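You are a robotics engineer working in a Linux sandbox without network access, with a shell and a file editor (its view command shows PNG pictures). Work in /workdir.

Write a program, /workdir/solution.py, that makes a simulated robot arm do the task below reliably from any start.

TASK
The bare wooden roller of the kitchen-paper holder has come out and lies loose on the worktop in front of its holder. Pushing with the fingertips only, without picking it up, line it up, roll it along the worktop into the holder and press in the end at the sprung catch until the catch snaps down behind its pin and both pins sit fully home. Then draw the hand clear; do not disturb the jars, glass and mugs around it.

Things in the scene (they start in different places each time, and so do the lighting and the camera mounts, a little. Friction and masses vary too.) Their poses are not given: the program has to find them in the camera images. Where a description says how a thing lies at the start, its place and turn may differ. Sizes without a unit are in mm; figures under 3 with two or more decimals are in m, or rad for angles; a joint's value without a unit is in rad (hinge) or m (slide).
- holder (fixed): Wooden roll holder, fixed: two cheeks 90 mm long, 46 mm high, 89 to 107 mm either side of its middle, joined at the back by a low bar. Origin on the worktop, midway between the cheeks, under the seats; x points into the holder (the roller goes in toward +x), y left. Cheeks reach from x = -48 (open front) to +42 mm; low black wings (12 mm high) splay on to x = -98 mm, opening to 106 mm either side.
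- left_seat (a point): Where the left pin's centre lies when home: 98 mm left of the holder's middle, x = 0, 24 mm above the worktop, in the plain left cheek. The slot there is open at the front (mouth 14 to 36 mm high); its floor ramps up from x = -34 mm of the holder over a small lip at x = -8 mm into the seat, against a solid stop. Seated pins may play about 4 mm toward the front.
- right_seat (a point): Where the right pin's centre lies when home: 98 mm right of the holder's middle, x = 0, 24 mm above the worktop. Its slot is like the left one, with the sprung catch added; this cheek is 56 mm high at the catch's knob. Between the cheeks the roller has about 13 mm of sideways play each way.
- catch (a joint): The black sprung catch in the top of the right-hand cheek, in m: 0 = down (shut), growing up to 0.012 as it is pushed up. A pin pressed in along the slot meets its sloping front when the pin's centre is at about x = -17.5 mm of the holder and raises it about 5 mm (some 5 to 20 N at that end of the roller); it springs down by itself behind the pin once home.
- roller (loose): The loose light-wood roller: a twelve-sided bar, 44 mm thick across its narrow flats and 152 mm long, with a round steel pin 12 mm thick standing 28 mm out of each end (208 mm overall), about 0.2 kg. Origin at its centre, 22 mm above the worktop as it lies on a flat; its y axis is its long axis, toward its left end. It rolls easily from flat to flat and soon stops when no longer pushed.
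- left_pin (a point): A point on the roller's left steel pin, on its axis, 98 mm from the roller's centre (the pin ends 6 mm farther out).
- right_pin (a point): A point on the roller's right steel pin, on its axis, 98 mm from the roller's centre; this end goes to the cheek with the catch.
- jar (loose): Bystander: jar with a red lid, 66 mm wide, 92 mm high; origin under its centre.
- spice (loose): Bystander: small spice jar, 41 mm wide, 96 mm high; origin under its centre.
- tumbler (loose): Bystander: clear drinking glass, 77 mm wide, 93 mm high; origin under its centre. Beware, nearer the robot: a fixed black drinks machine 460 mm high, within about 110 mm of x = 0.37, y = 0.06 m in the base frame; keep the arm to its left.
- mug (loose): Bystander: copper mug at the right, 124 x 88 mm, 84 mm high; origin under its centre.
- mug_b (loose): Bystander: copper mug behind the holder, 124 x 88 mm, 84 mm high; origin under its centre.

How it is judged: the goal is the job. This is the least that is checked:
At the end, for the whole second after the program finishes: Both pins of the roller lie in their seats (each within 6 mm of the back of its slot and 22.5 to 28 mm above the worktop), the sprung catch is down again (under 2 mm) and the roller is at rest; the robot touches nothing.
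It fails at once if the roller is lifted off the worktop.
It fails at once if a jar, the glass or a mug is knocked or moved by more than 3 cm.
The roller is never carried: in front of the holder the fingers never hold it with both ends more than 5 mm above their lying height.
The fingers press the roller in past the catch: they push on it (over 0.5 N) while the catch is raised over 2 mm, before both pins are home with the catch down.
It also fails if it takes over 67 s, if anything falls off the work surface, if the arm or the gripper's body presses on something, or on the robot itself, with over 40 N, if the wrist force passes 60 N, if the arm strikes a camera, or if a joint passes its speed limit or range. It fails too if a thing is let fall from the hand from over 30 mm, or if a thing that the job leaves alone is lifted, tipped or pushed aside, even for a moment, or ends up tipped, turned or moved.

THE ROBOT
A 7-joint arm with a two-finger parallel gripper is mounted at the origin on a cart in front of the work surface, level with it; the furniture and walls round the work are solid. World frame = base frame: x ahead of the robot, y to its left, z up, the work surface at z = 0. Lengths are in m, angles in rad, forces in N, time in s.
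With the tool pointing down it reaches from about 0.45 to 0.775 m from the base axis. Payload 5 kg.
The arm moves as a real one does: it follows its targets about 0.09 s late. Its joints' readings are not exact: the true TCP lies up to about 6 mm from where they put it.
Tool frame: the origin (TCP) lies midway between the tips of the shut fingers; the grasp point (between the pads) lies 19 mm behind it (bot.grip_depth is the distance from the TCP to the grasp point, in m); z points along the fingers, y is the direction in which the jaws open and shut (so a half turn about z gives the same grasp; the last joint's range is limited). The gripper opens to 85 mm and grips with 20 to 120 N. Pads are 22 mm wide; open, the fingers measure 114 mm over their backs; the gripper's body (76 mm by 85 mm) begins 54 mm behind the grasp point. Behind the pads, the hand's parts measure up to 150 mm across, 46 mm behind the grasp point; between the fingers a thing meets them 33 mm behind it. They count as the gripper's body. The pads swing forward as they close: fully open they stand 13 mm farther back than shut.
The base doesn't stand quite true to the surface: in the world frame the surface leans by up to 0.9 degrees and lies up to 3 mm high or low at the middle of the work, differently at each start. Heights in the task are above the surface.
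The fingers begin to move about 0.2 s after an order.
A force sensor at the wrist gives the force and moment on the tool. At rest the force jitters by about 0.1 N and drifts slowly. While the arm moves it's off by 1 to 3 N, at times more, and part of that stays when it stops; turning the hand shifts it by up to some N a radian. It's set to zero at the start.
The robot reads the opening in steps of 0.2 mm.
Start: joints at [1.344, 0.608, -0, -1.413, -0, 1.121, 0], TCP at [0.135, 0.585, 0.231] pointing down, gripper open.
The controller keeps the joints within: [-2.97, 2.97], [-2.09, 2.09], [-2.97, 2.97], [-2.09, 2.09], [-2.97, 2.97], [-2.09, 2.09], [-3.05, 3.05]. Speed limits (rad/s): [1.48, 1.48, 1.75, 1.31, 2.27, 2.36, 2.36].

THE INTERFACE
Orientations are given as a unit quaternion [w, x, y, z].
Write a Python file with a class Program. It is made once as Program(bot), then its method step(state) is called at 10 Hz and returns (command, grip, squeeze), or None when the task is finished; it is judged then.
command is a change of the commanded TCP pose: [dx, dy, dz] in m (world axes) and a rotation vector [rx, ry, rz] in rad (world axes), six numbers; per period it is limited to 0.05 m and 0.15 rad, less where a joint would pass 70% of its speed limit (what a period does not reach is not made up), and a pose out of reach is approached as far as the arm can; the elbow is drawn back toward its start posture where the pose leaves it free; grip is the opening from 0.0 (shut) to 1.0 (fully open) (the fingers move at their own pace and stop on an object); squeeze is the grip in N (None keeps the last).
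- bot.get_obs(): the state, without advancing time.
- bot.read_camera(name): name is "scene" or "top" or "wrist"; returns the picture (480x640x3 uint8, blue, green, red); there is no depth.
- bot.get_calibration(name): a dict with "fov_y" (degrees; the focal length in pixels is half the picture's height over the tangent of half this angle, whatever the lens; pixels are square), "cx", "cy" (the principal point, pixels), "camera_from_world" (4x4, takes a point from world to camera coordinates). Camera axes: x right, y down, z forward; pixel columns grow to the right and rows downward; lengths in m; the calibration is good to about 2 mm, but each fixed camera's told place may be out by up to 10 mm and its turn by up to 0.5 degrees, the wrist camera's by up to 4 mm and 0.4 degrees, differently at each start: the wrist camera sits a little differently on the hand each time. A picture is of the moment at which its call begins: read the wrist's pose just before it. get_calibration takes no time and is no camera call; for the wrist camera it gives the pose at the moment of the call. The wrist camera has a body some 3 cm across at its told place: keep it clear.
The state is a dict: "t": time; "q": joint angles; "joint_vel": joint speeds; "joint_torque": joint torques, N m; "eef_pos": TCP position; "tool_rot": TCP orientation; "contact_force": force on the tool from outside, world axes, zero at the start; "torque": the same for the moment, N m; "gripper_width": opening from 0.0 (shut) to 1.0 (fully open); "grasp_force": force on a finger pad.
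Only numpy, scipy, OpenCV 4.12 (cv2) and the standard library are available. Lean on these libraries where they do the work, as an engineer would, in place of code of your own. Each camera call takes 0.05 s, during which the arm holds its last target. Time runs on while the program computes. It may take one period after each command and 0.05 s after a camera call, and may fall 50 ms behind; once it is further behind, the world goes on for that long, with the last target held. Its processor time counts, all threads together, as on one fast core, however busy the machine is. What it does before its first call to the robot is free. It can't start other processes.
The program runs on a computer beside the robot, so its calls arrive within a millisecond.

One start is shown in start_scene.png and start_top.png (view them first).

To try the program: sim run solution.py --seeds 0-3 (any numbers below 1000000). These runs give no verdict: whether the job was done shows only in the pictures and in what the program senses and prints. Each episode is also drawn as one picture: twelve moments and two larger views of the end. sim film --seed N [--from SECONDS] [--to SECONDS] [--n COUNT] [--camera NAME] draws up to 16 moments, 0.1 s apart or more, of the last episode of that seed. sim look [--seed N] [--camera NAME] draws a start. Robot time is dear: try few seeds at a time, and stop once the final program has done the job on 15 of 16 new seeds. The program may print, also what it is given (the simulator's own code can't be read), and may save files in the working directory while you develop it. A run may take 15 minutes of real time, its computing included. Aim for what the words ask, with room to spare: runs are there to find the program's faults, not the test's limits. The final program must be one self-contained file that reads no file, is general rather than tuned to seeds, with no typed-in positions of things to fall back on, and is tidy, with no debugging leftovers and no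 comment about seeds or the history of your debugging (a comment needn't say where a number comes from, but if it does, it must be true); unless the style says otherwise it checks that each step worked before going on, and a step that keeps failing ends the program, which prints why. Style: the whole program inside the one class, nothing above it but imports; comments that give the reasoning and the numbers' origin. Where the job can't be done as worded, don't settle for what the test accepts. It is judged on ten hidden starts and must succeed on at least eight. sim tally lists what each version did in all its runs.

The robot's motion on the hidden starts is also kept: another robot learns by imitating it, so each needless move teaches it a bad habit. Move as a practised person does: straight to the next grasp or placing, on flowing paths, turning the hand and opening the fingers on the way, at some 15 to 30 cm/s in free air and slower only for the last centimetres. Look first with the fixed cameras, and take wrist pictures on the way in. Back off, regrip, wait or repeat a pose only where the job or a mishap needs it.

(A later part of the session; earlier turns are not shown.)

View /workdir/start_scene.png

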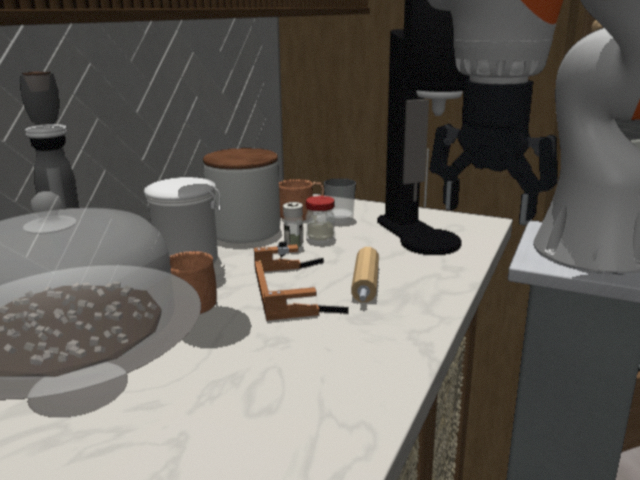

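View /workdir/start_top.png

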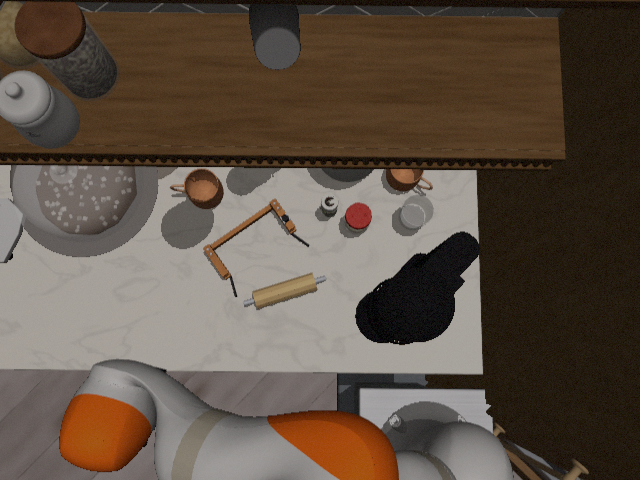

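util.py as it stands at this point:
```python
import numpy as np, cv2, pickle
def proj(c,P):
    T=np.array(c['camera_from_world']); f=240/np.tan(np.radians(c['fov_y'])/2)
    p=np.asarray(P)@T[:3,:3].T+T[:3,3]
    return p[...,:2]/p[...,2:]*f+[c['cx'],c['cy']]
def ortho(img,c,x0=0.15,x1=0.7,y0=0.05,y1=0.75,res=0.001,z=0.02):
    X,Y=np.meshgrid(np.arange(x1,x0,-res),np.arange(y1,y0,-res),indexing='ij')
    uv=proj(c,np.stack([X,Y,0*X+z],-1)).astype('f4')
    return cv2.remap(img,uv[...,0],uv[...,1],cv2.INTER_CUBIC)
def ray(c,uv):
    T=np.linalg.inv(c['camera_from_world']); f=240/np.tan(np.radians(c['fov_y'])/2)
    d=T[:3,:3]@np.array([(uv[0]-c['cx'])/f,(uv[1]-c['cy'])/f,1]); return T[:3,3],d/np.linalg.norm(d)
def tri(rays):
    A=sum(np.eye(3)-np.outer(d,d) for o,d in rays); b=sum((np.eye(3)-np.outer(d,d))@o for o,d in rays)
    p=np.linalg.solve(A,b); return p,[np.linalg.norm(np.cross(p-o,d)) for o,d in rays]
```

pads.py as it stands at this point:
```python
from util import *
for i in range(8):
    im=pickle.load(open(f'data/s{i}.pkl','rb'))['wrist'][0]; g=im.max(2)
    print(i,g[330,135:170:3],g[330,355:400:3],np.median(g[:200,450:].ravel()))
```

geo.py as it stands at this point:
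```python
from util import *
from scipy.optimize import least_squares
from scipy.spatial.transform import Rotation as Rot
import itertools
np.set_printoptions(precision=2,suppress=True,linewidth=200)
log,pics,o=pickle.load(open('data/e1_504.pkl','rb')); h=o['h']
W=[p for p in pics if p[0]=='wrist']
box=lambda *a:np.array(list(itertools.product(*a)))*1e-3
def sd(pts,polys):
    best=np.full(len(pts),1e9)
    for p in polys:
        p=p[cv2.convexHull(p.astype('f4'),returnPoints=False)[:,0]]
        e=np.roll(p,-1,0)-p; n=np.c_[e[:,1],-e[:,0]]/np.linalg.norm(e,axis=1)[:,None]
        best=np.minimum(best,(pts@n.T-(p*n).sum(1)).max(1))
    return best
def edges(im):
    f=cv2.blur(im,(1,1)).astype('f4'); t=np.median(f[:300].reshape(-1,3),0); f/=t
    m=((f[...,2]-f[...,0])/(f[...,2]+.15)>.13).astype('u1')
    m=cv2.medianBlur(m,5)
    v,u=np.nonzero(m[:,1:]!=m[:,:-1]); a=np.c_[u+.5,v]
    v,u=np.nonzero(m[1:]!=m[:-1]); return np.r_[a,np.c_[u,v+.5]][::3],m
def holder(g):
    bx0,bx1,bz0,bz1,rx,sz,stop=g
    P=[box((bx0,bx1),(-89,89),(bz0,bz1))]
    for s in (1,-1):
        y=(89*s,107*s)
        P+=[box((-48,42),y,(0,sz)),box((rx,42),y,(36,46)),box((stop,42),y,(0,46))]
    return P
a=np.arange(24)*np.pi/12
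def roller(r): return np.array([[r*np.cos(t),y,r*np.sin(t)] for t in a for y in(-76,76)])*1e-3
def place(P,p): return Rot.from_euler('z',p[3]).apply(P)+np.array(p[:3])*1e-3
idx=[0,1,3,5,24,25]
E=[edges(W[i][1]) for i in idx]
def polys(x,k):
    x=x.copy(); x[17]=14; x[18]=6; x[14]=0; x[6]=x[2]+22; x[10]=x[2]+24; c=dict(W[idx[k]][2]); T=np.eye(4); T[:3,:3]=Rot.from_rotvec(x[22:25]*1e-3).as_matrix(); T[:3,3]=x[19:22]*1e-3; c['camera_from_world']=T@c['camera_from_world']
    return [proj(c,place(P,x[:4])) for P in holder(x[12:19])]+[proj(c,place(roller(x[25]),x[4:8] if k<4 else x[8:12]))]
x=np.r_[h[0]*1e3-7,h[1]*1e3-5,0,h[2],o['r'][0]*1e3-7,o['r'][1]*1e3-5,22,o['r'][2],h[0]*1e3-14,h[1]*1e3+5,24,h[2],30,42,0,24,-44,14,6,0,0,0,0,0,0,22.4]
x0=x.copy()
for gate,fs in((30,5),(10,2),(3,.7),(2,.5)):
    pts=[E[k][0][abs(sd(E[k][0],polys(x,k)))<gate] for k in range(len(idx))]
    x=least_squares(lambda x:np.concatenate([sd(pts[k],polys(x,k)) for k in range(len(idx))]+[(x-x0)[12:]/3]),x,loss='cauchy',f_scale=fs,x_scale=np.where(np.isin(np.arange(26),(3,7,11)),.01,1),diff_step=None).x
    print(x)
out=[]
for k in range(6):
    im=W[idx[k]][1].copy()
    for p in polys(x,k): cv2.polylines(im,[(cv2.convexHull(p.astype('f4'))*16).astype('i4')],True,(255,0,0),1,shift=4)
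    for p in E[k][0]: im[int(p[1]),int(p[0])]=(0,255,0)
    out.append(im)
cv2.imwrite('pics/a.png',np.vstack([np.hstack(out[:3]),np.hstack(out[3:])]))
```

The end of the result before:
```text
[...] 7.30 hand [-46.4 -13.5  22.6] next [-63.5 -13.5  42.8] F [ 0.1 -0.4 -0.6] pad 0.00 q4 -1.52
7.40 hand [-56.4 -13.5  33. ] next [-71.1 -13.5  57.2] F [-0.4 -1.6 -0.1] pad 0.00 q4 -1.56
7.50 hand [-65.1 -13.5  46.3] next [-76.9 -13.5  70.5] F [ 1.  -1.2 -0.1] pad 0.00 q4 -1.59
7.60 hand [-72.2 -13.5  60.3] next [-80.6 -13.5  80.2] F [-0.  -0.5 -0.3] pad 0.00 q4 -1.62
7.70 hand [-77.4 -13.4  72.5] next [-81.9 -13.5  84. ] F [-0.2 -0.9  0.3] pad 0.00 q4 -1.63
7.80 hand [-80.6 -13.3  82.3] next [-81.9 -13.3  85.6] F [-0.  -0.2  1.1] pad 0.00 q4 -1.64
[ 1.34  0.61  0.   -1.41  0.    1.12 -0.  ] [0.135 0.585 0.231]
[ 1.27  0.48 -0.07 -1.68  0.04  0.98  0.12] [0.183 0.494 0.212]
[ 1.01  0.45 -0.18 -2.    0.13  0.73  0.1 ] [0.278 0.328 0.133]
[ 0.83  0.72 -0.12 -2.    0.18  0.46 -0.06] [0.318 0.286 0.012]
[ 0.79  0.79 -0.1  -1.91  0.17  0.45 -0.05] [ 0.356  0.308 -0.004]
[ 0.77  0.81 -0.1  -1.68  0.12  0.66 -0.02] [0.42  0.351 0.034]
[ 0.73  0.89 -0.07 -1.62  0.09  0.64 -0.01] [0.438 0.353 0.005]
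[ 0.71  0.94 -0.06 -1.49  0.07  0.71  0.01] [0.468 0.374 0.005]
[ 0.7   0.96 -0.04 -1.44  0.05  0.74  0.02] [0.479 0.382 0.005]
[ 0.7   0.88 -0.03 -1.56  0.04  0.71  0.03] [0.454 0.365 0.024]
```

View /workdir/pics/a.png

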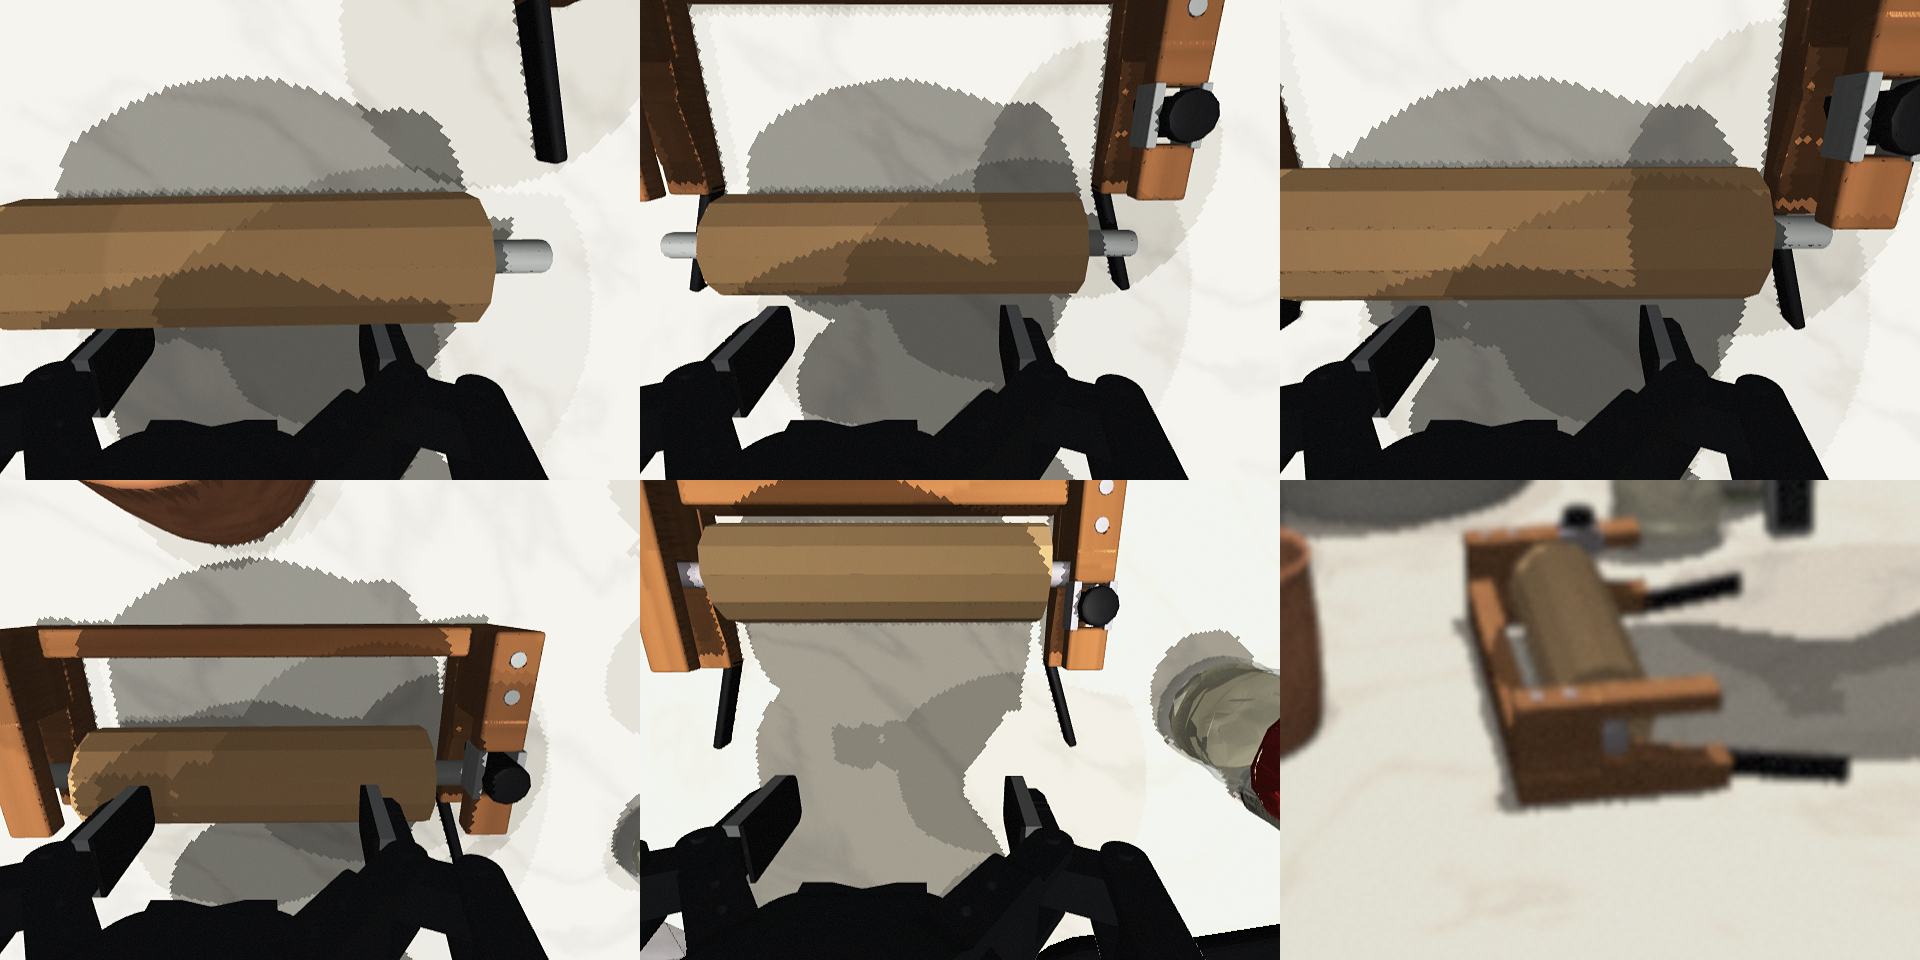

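```bash
cd /workdir; python3 -c "
from util import *
D=[pickle.load(open(f'data/s{i}.pkl','rb')) for i in range(8)]
g=lambda im:(255*(im/255.)**.45).astype('u1')
out=[]
for i in (0,5,7):
  d=D[i]; a=ortho(g(d['top'][0]),d['top'][1],.2,.55,-.1,.25,.0006,z=.45)
  for k in np.arange(0,.36,.05):
    p=int(k/.0006); cv2.line(a,(p,0),(p,600),(0,255,0),1); cv2.line(a,(0,p),(600,p),(0,255,0),1)
    cv2.putText(a,'y%.2f'%(.25-k),(p+2,12),0,.4,(0,255,255)); cv2.putText(a,'x%.2f'%(.55-k),(2,p+24),0,.4,(0,255,255))
  b=cv2.resize(g(d['scene'][0])[:270,300:570],a.shape[:2][::-1],interpolation=cv2.INTER_CUBIC)
  out.append(np.vstack([a,b]))
cv2.imwrite('pics/a.png',np.hstack(out))
"; sim look --seed 6 --camera side; sim film --seed 6 --from 2.5 --to 4.9 --n 4 --camera top
```

View /workdir/pics/a.png

```text
picture: /workdir/pics/part_1_6.png
refused: cameras: scene, top, wrist
```

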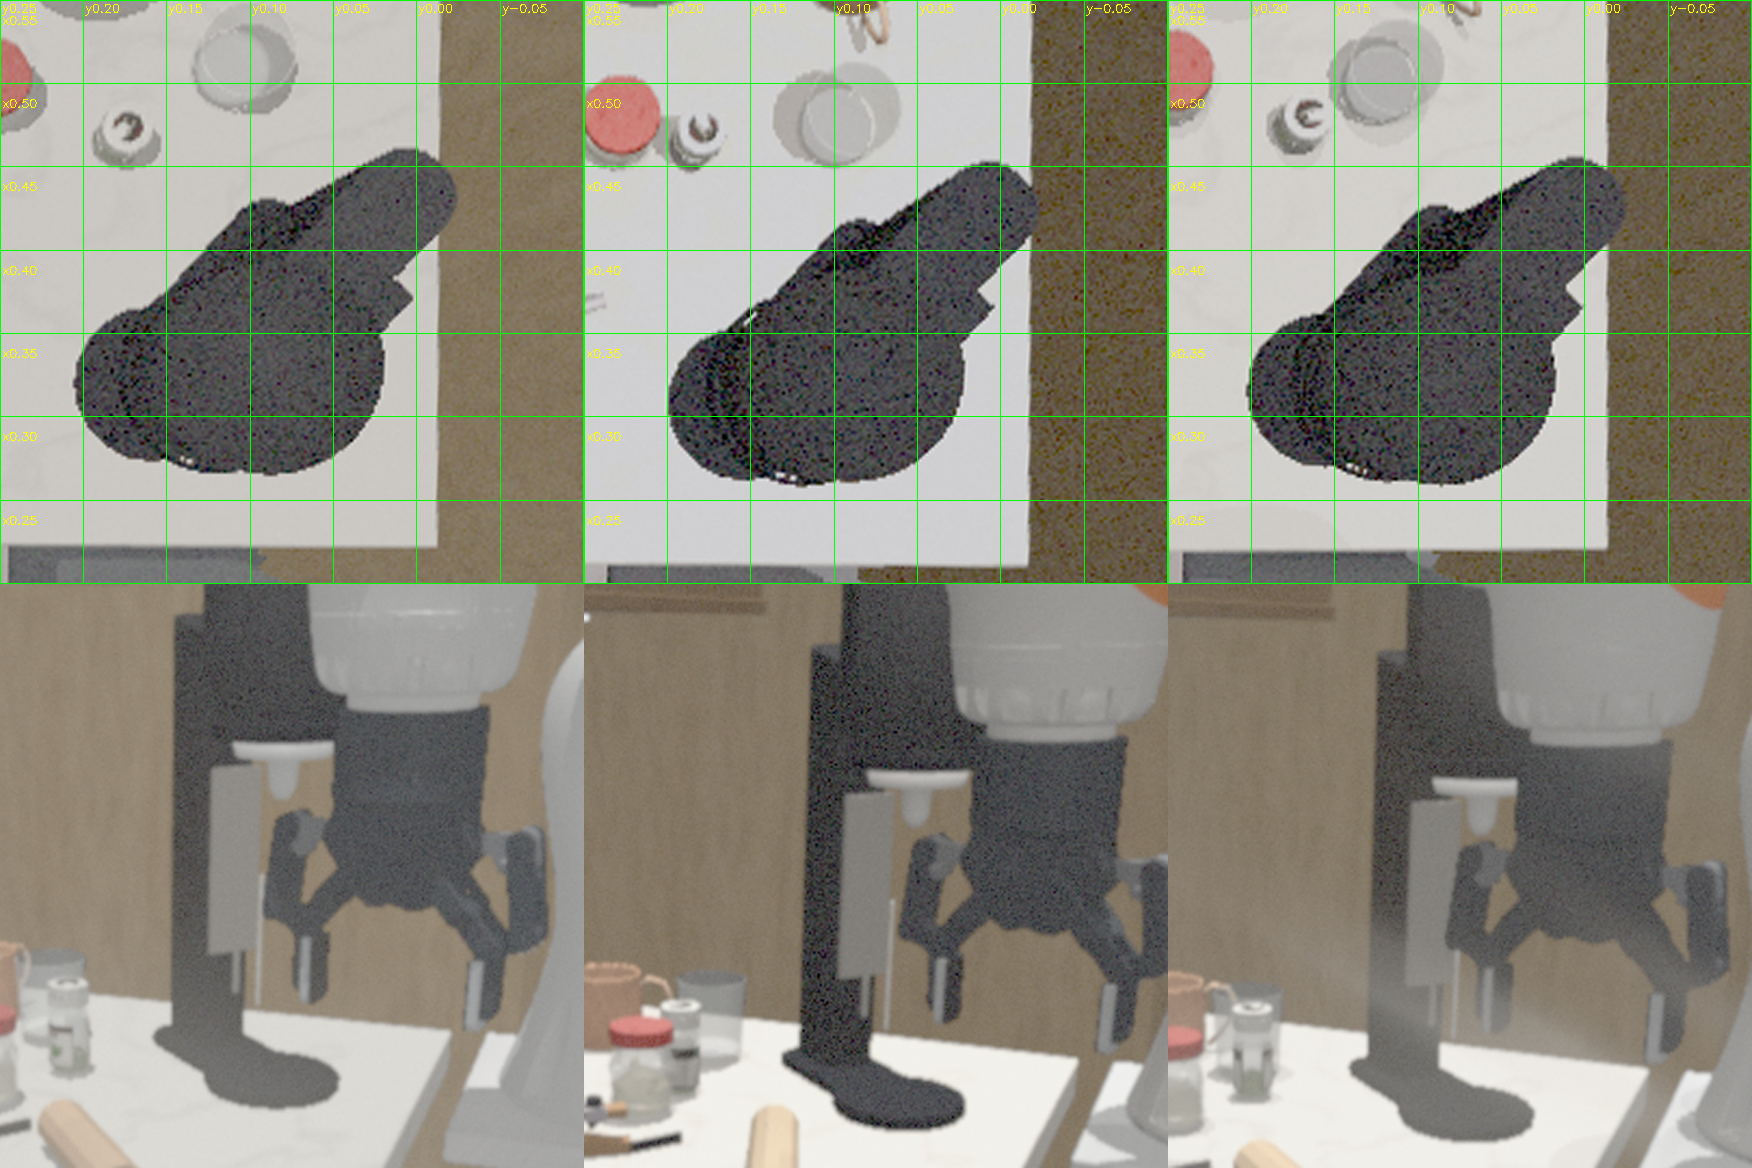

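View /workdir/pics/part_1_6.png

```bash
cd /workdir; python3 -c "
from util import *
import glob
for f in sorted(glob.glob('data/r_*'))+['data/e1_504.pkl']:
  log=pickle.load(open(f,'rb'))[0]; print(f)
  for st,*_ in log[::6][:16]: print('  %.1f'%st['t'],st['q'].round(3), st['eef_pos'].round(3), 'az %.3f'%np.arctan2(*st['eef_pos'][1::-1]), st['joint_torque'][[0,2]].round(1))
"
```

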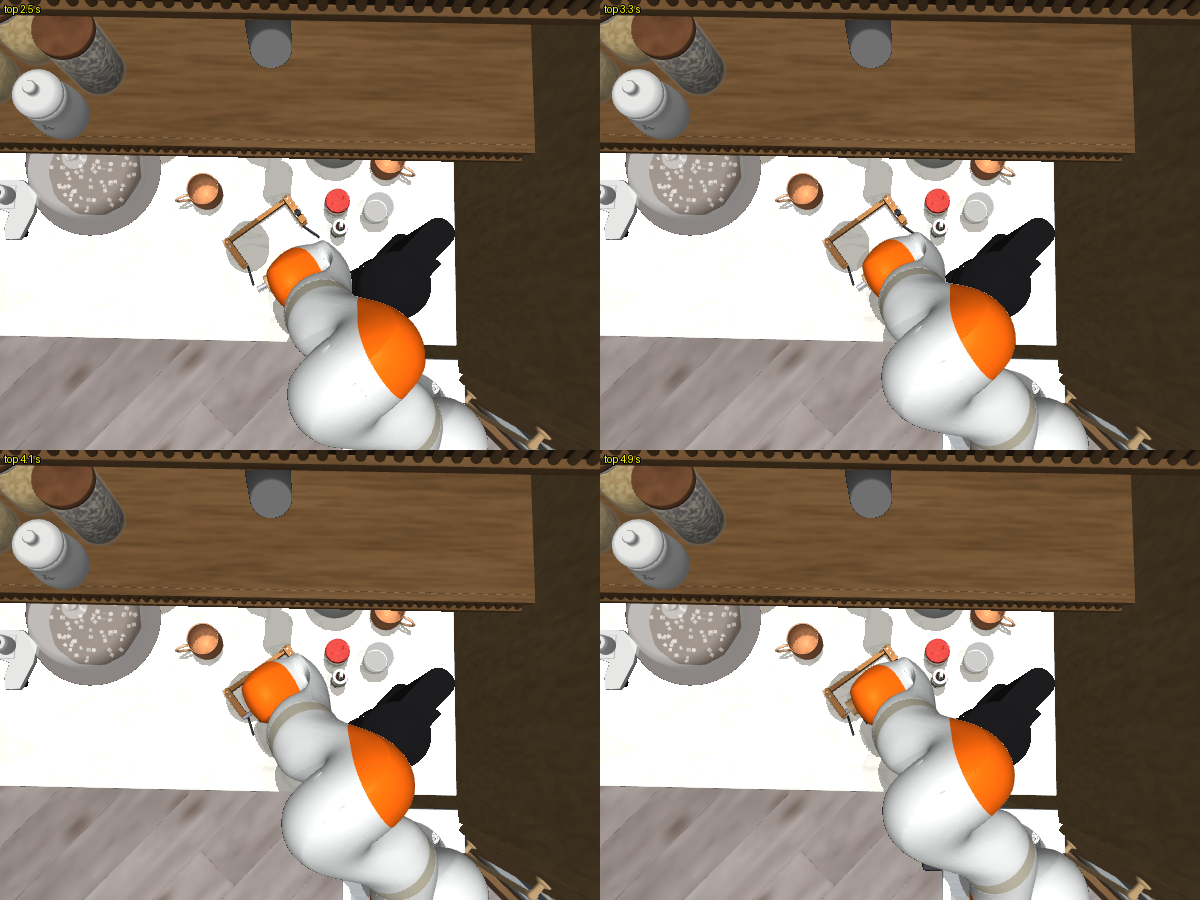

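```text
data/r_496_415.pkl
  0.0 [ 1.344  0.608  0.    -1.413  0.     1.121 -0.   ] [0.135 0.585 0.231] az 1.344 [-0.2 -0.6]
  0.7 [ 1.305  0.527 -0.041 -1.573  0.024  1.042  0.075] [0.162 0.532 0.222] az 1.275 [-2.  -1.9]
  1.2 [ 1.162  0.413 -0.137 -1.884  0.073  0.85   0.168] [0.232 0.406 0.181] az 1.051 [-1.5 -2.1]
  1.9 [ 0.931  0.522 -0.173 -2.008  0.15   0.681  0.03 ] [0.295 0.301 0.1  ] az 0.795 [-7.9 -3.3]
  2.5 [ 0.826  0.722 -0.118 -2.005  0.185  0.462 -0.057] [0.318 0.286 0.012] az 0.731 [-0.6 -2.2]
  3.1 [ 0.802  0.779 -0.1   -1.939  0.169  0.431 -0.047] [ 0.345  0.303 -0.004] az 0.721 [-0.7 -2.7]
  3.8 [ 0.779  0.811 -0.097 -1.836  0.147  0.503 -0.042] [ 0.377  0.32  -0.001] az 0.703 [-0.5 -3.7]
  4.3 [ 0.762  0.821 -0.094 -1.657  0.111  0.669 -0.013] [0.425 0.355 0.033] az 0.695 [-0.6 -2.7]
  5.0 [ 0.73   0.886 -0.072 -1.62   0.094  0.639 -0.011] [0.438 0.353 0.005] az 0.679 [-0.6 -2.5]
  5.6 [ 0.715  0.933 -0.06  -1.509  0.075  0.702  0.003] [0.464 0.372 0.005] az 0.675 [-0.7 -2.4]
  6.2 [ 0.706  0.953 -0.049 -1.464  0.06   0.727  0.014] [0.474 0.379 0.005] az 0.674 [-0.3 -1.8]
  6.8 [ 0.699  0.964 -0.039 -1.437  0.048  0.742  0.022] [0.48  0.383 0.005] az 0.674 [-1.2 -2.3]
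  7.4 [ 0.698  0.879 -0.032 -1.559  0.038  0.705  0.03 ] [0.454 0.365 0.024] az 0.677 [-0.6 -1.7]
data/r_504_475.pkl
  0.0 [ 1.344  0.608  0.    -1.413 -0.     1.121  0.   ] [0.135 0.585 0.231] az 1.344 [-0.  -0.5]
  0.7 [ 1.303  0.564 -0.047 -1.521  0.029  1.057  0.096] [0.17  0.547 0.219] az 1.270 [-1.8 -2. ]
  1.2 [ 1.169  0.529 -0.139 -1.73   0.091  0.888  0.242] [0.253 0.455 0.171] az 1.063 [-1.4 -2. ]
  1.9 [ 0.983  0.631 -0.139 -1.861  0.134  0.659  0.179] [0.314 0.376 0.083] az 0.874 [ 1.8 -2. ]
  2.5 [ 0.921  0.787 -0.094 -1.874  0.142  0.488  0.151] [0.319 0.362 0.004] az 0.847 [-0.3 -2.8]
  3.1 [ 0.881  0.841 -0.079 -1.777  0.117  0.528  0.149] [ 0.35   0.376 -0.005] az 0.821 [-0.6 -2.4]
  3.8 [ 0.839  0.854 -0.071 -1.633  0.087  0.658  0.146] [0.395 0.398 0.02 ] az 0.789 [-1.7 -2.4]
  4.3 [ 0.817  0.879 -0.059 -1.519  0.067  0.746  0.151] [0.424 0.416 0.035] az 0.777 [-0.4 -2.1]
  5.0 [ 0.803  0.904 -0.047 -1.499  0.054  0.74   0.155] [0.43  0.418 0.025] az 0.772 [-1.1 -1.9]
  5.6 [ 0.78   0.978 -0.036 -1.408  0.043  0.756  0.15 ] [0.453 0.428 0.004] az 0.757 [ 0.1 -1.6]
  6.2 [ 0.774  0.989 -0.029 -1.384  0.035  0.769  0.154] [0.458 0.431 0.004] az 0.756 [-0.5 -1.6]
  6.8 [ 0.768  0.999 -0.023 -1.362  0.027  0.782  0.157] [0.463 0.434 0.004] az 0.754 [-0.5 -1.5]
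  7.4 [ 0.763  1.009 -0.018 -1.339  0.022  0.795  0.16 ] [0.468 0.438 0.004] az 0.752 [-0.4 -1.3]
  8.0 [ 0.759  1.019 -0.015 -1.315  0.017  0.807  0.161] [0.473 0.441 0.004] az 0.751 [-0.4 -1.2]
  8.6 [ 0.756  1.03  -0.011 -1.294  0.014  0.826  0.162] [0.475 0.443 0.003] az 0.750 [-4.9 -5.4]
  9.2 [ 0.764  0.95  -0.01  -1.418  0.011  0.773  0.172] [0.451 0.427 0.018] az 0.758 [-0.5 -1.2]
data/r_512_470.pkl
  0.0 [ 1.344  0.608 -0.    -1.413  0.     1.121 -0.   ] [0.135 0.585 0.231] az 1.344 [ 0.2 -0.4]
  0.7 [ 1.287  0.549 -0.052 -1.555  0.032  1.039  0.086] [0.178 0.535 0.216] az 1.250 [-2.1 -2. ]
  1.2 [ 1.11   0.514 -0.149 -1.791  0.098  0.844  0.179] [0.274 0.422 0.161] az 0.995 [-1.2 -1.6]
  1.9 [ 0.917  0.649 -0.133 -1.889  0.14   0.612  0.078] [0.331 0.349 0.068] az 0.812 [ 2.  -2.1]
  2.5 [ 0.877  0.799 -0.098 -1.847  0.146  0.503  0.066] [0.342 0.352 0.003] az 0.800 [-0.8 -2.9]
  3.1 [ 0.85   0.843 -0.084 -1.745  0.118  0.559  0.08 ] [0.37  0.371 0.001] az 0.787 [-0.5 -2.6]
  3.8 [ 0.82   0.863 -0.077 -1.538  0.087  0.743  0.092] [0.424 0.409 0.039] az 0.767 [ 0.7 -1.8]
  4.4 [ 0.81   0.865 -0.061 -1.549  0.07   0.73   0.102] [0.421 0.407 0.035] az 0.768 [-0.8 -1.9]
  5.0 [ 0.795  0.938 -0.047 -1.502  0.058  0.703  0.107] [0.431 0.413 0.004] az 0.763 [-0.1 -1.8]
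  5.7 [ 0.771  0.986 -0.041 -1.262  0.044  0.894  0.109] [0.485 0.45  0.042] az 0.748 [ 0.3 -1.5]
  6.3 [ 0.776  0.901 -0.033 -1.387  0.035  0.854  0.121] [0.459 0.432 0.059] az 0.755 [-0.3 -1.6]
data/e1_504.pkl
  0.0 [ 1.344  0.608  0.    -1.413 -0.     1.121  0.   ] [0.135 0.585 0.231] az 1.344 [-0.  -0.5]
  0.7 [ 1.294  0.572 -0.034 -1.527  0.022  1.043  0.039] [0.17  0.547 0.212] az 1.270 [-2.1 -1.7]
  1.3 [ 1.144  0.538 -0.112 -1.731  0.075  0.877  0.102] [0.255 0.454 0.165] az 1.059 [-1.2 -2. ]
  2.0 [ 0.975  0.567 -0.157 -1.822  0.122  0.763  0.127] [0.328 0.376 0.126] az 0.853 [-5.5 -4.2]
  2.6 [ 0.932  0.574 -0.142 -1.828  0.113  0.747  0.142] [0.338 0.364 0.12 ] az 0.822 [-0.3 -2.6]
  3.3 [ 0.908  0.657 -0.108 -1.851  0.11   0.639  0.146] [0.335 0.362 0.072] az 0.824 [-0.7 -2.1]
  4.0 [ 0.884  0.791 -0.073 -1.858  0.109  0.496  0.149] [0.33  0.359 0.004] az 0.827 [-0.1 -2.3]
  4.6 [ 0.871  0.801 -0.06  -1.844  0.089  0.5    0.163] [0.334 0.362 0.002] az 0.825 [-0.5 -1.9]
  5.3 [ 0.851  0.829 -0.05  -1.771  0.071  0.544  0.169] [0.354 0.375 0.002] az 0.814 [-1.4 -1.7]
  6.0 [ 0.834  0.859 -0.042 -1.697  0.057  0.587  0.172] [0.374 0.388 0.002] az 0.804 [-0.5 -1.7]
  6.8 [ 0.819  0.891 -0.034 -1.619  0.045  0.633  0.173] [0.394 0.402 0.002] az 0.794 [-1.2 -1.6]
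  7.5 [ 0.805  0.925 -0.028 -1.539  0.035  0.678  0.173] [0.414 0.415 0.002] az 0.786 [-0.5 -1.5]
  8.2 [ 0.793  0.961 -0.022 -1.454  0.028  0.727  0.171] [0.434 0.428 0.002] az 0.778 [-1.4 -1.6]
  8.8 [ 0.785  0.984 -0.018 -1.403  0.022  0.755  0.172] [0.446 0.436 0.002] az 0.774 [-0.5 -1.3]
  9.6 [ 0.781  0.994 -0.014 -1.381  0.017  0.768  0.173] [0.451 0.439 0.002] az 0.772 [-0.7 -1.3]
  10.3 [ 0.778  1.003 -0.011 -1.358  0.014  0.78   0.174] [0.456 0.443 0.002] az 0.771 [-1.1 -1.8]
```

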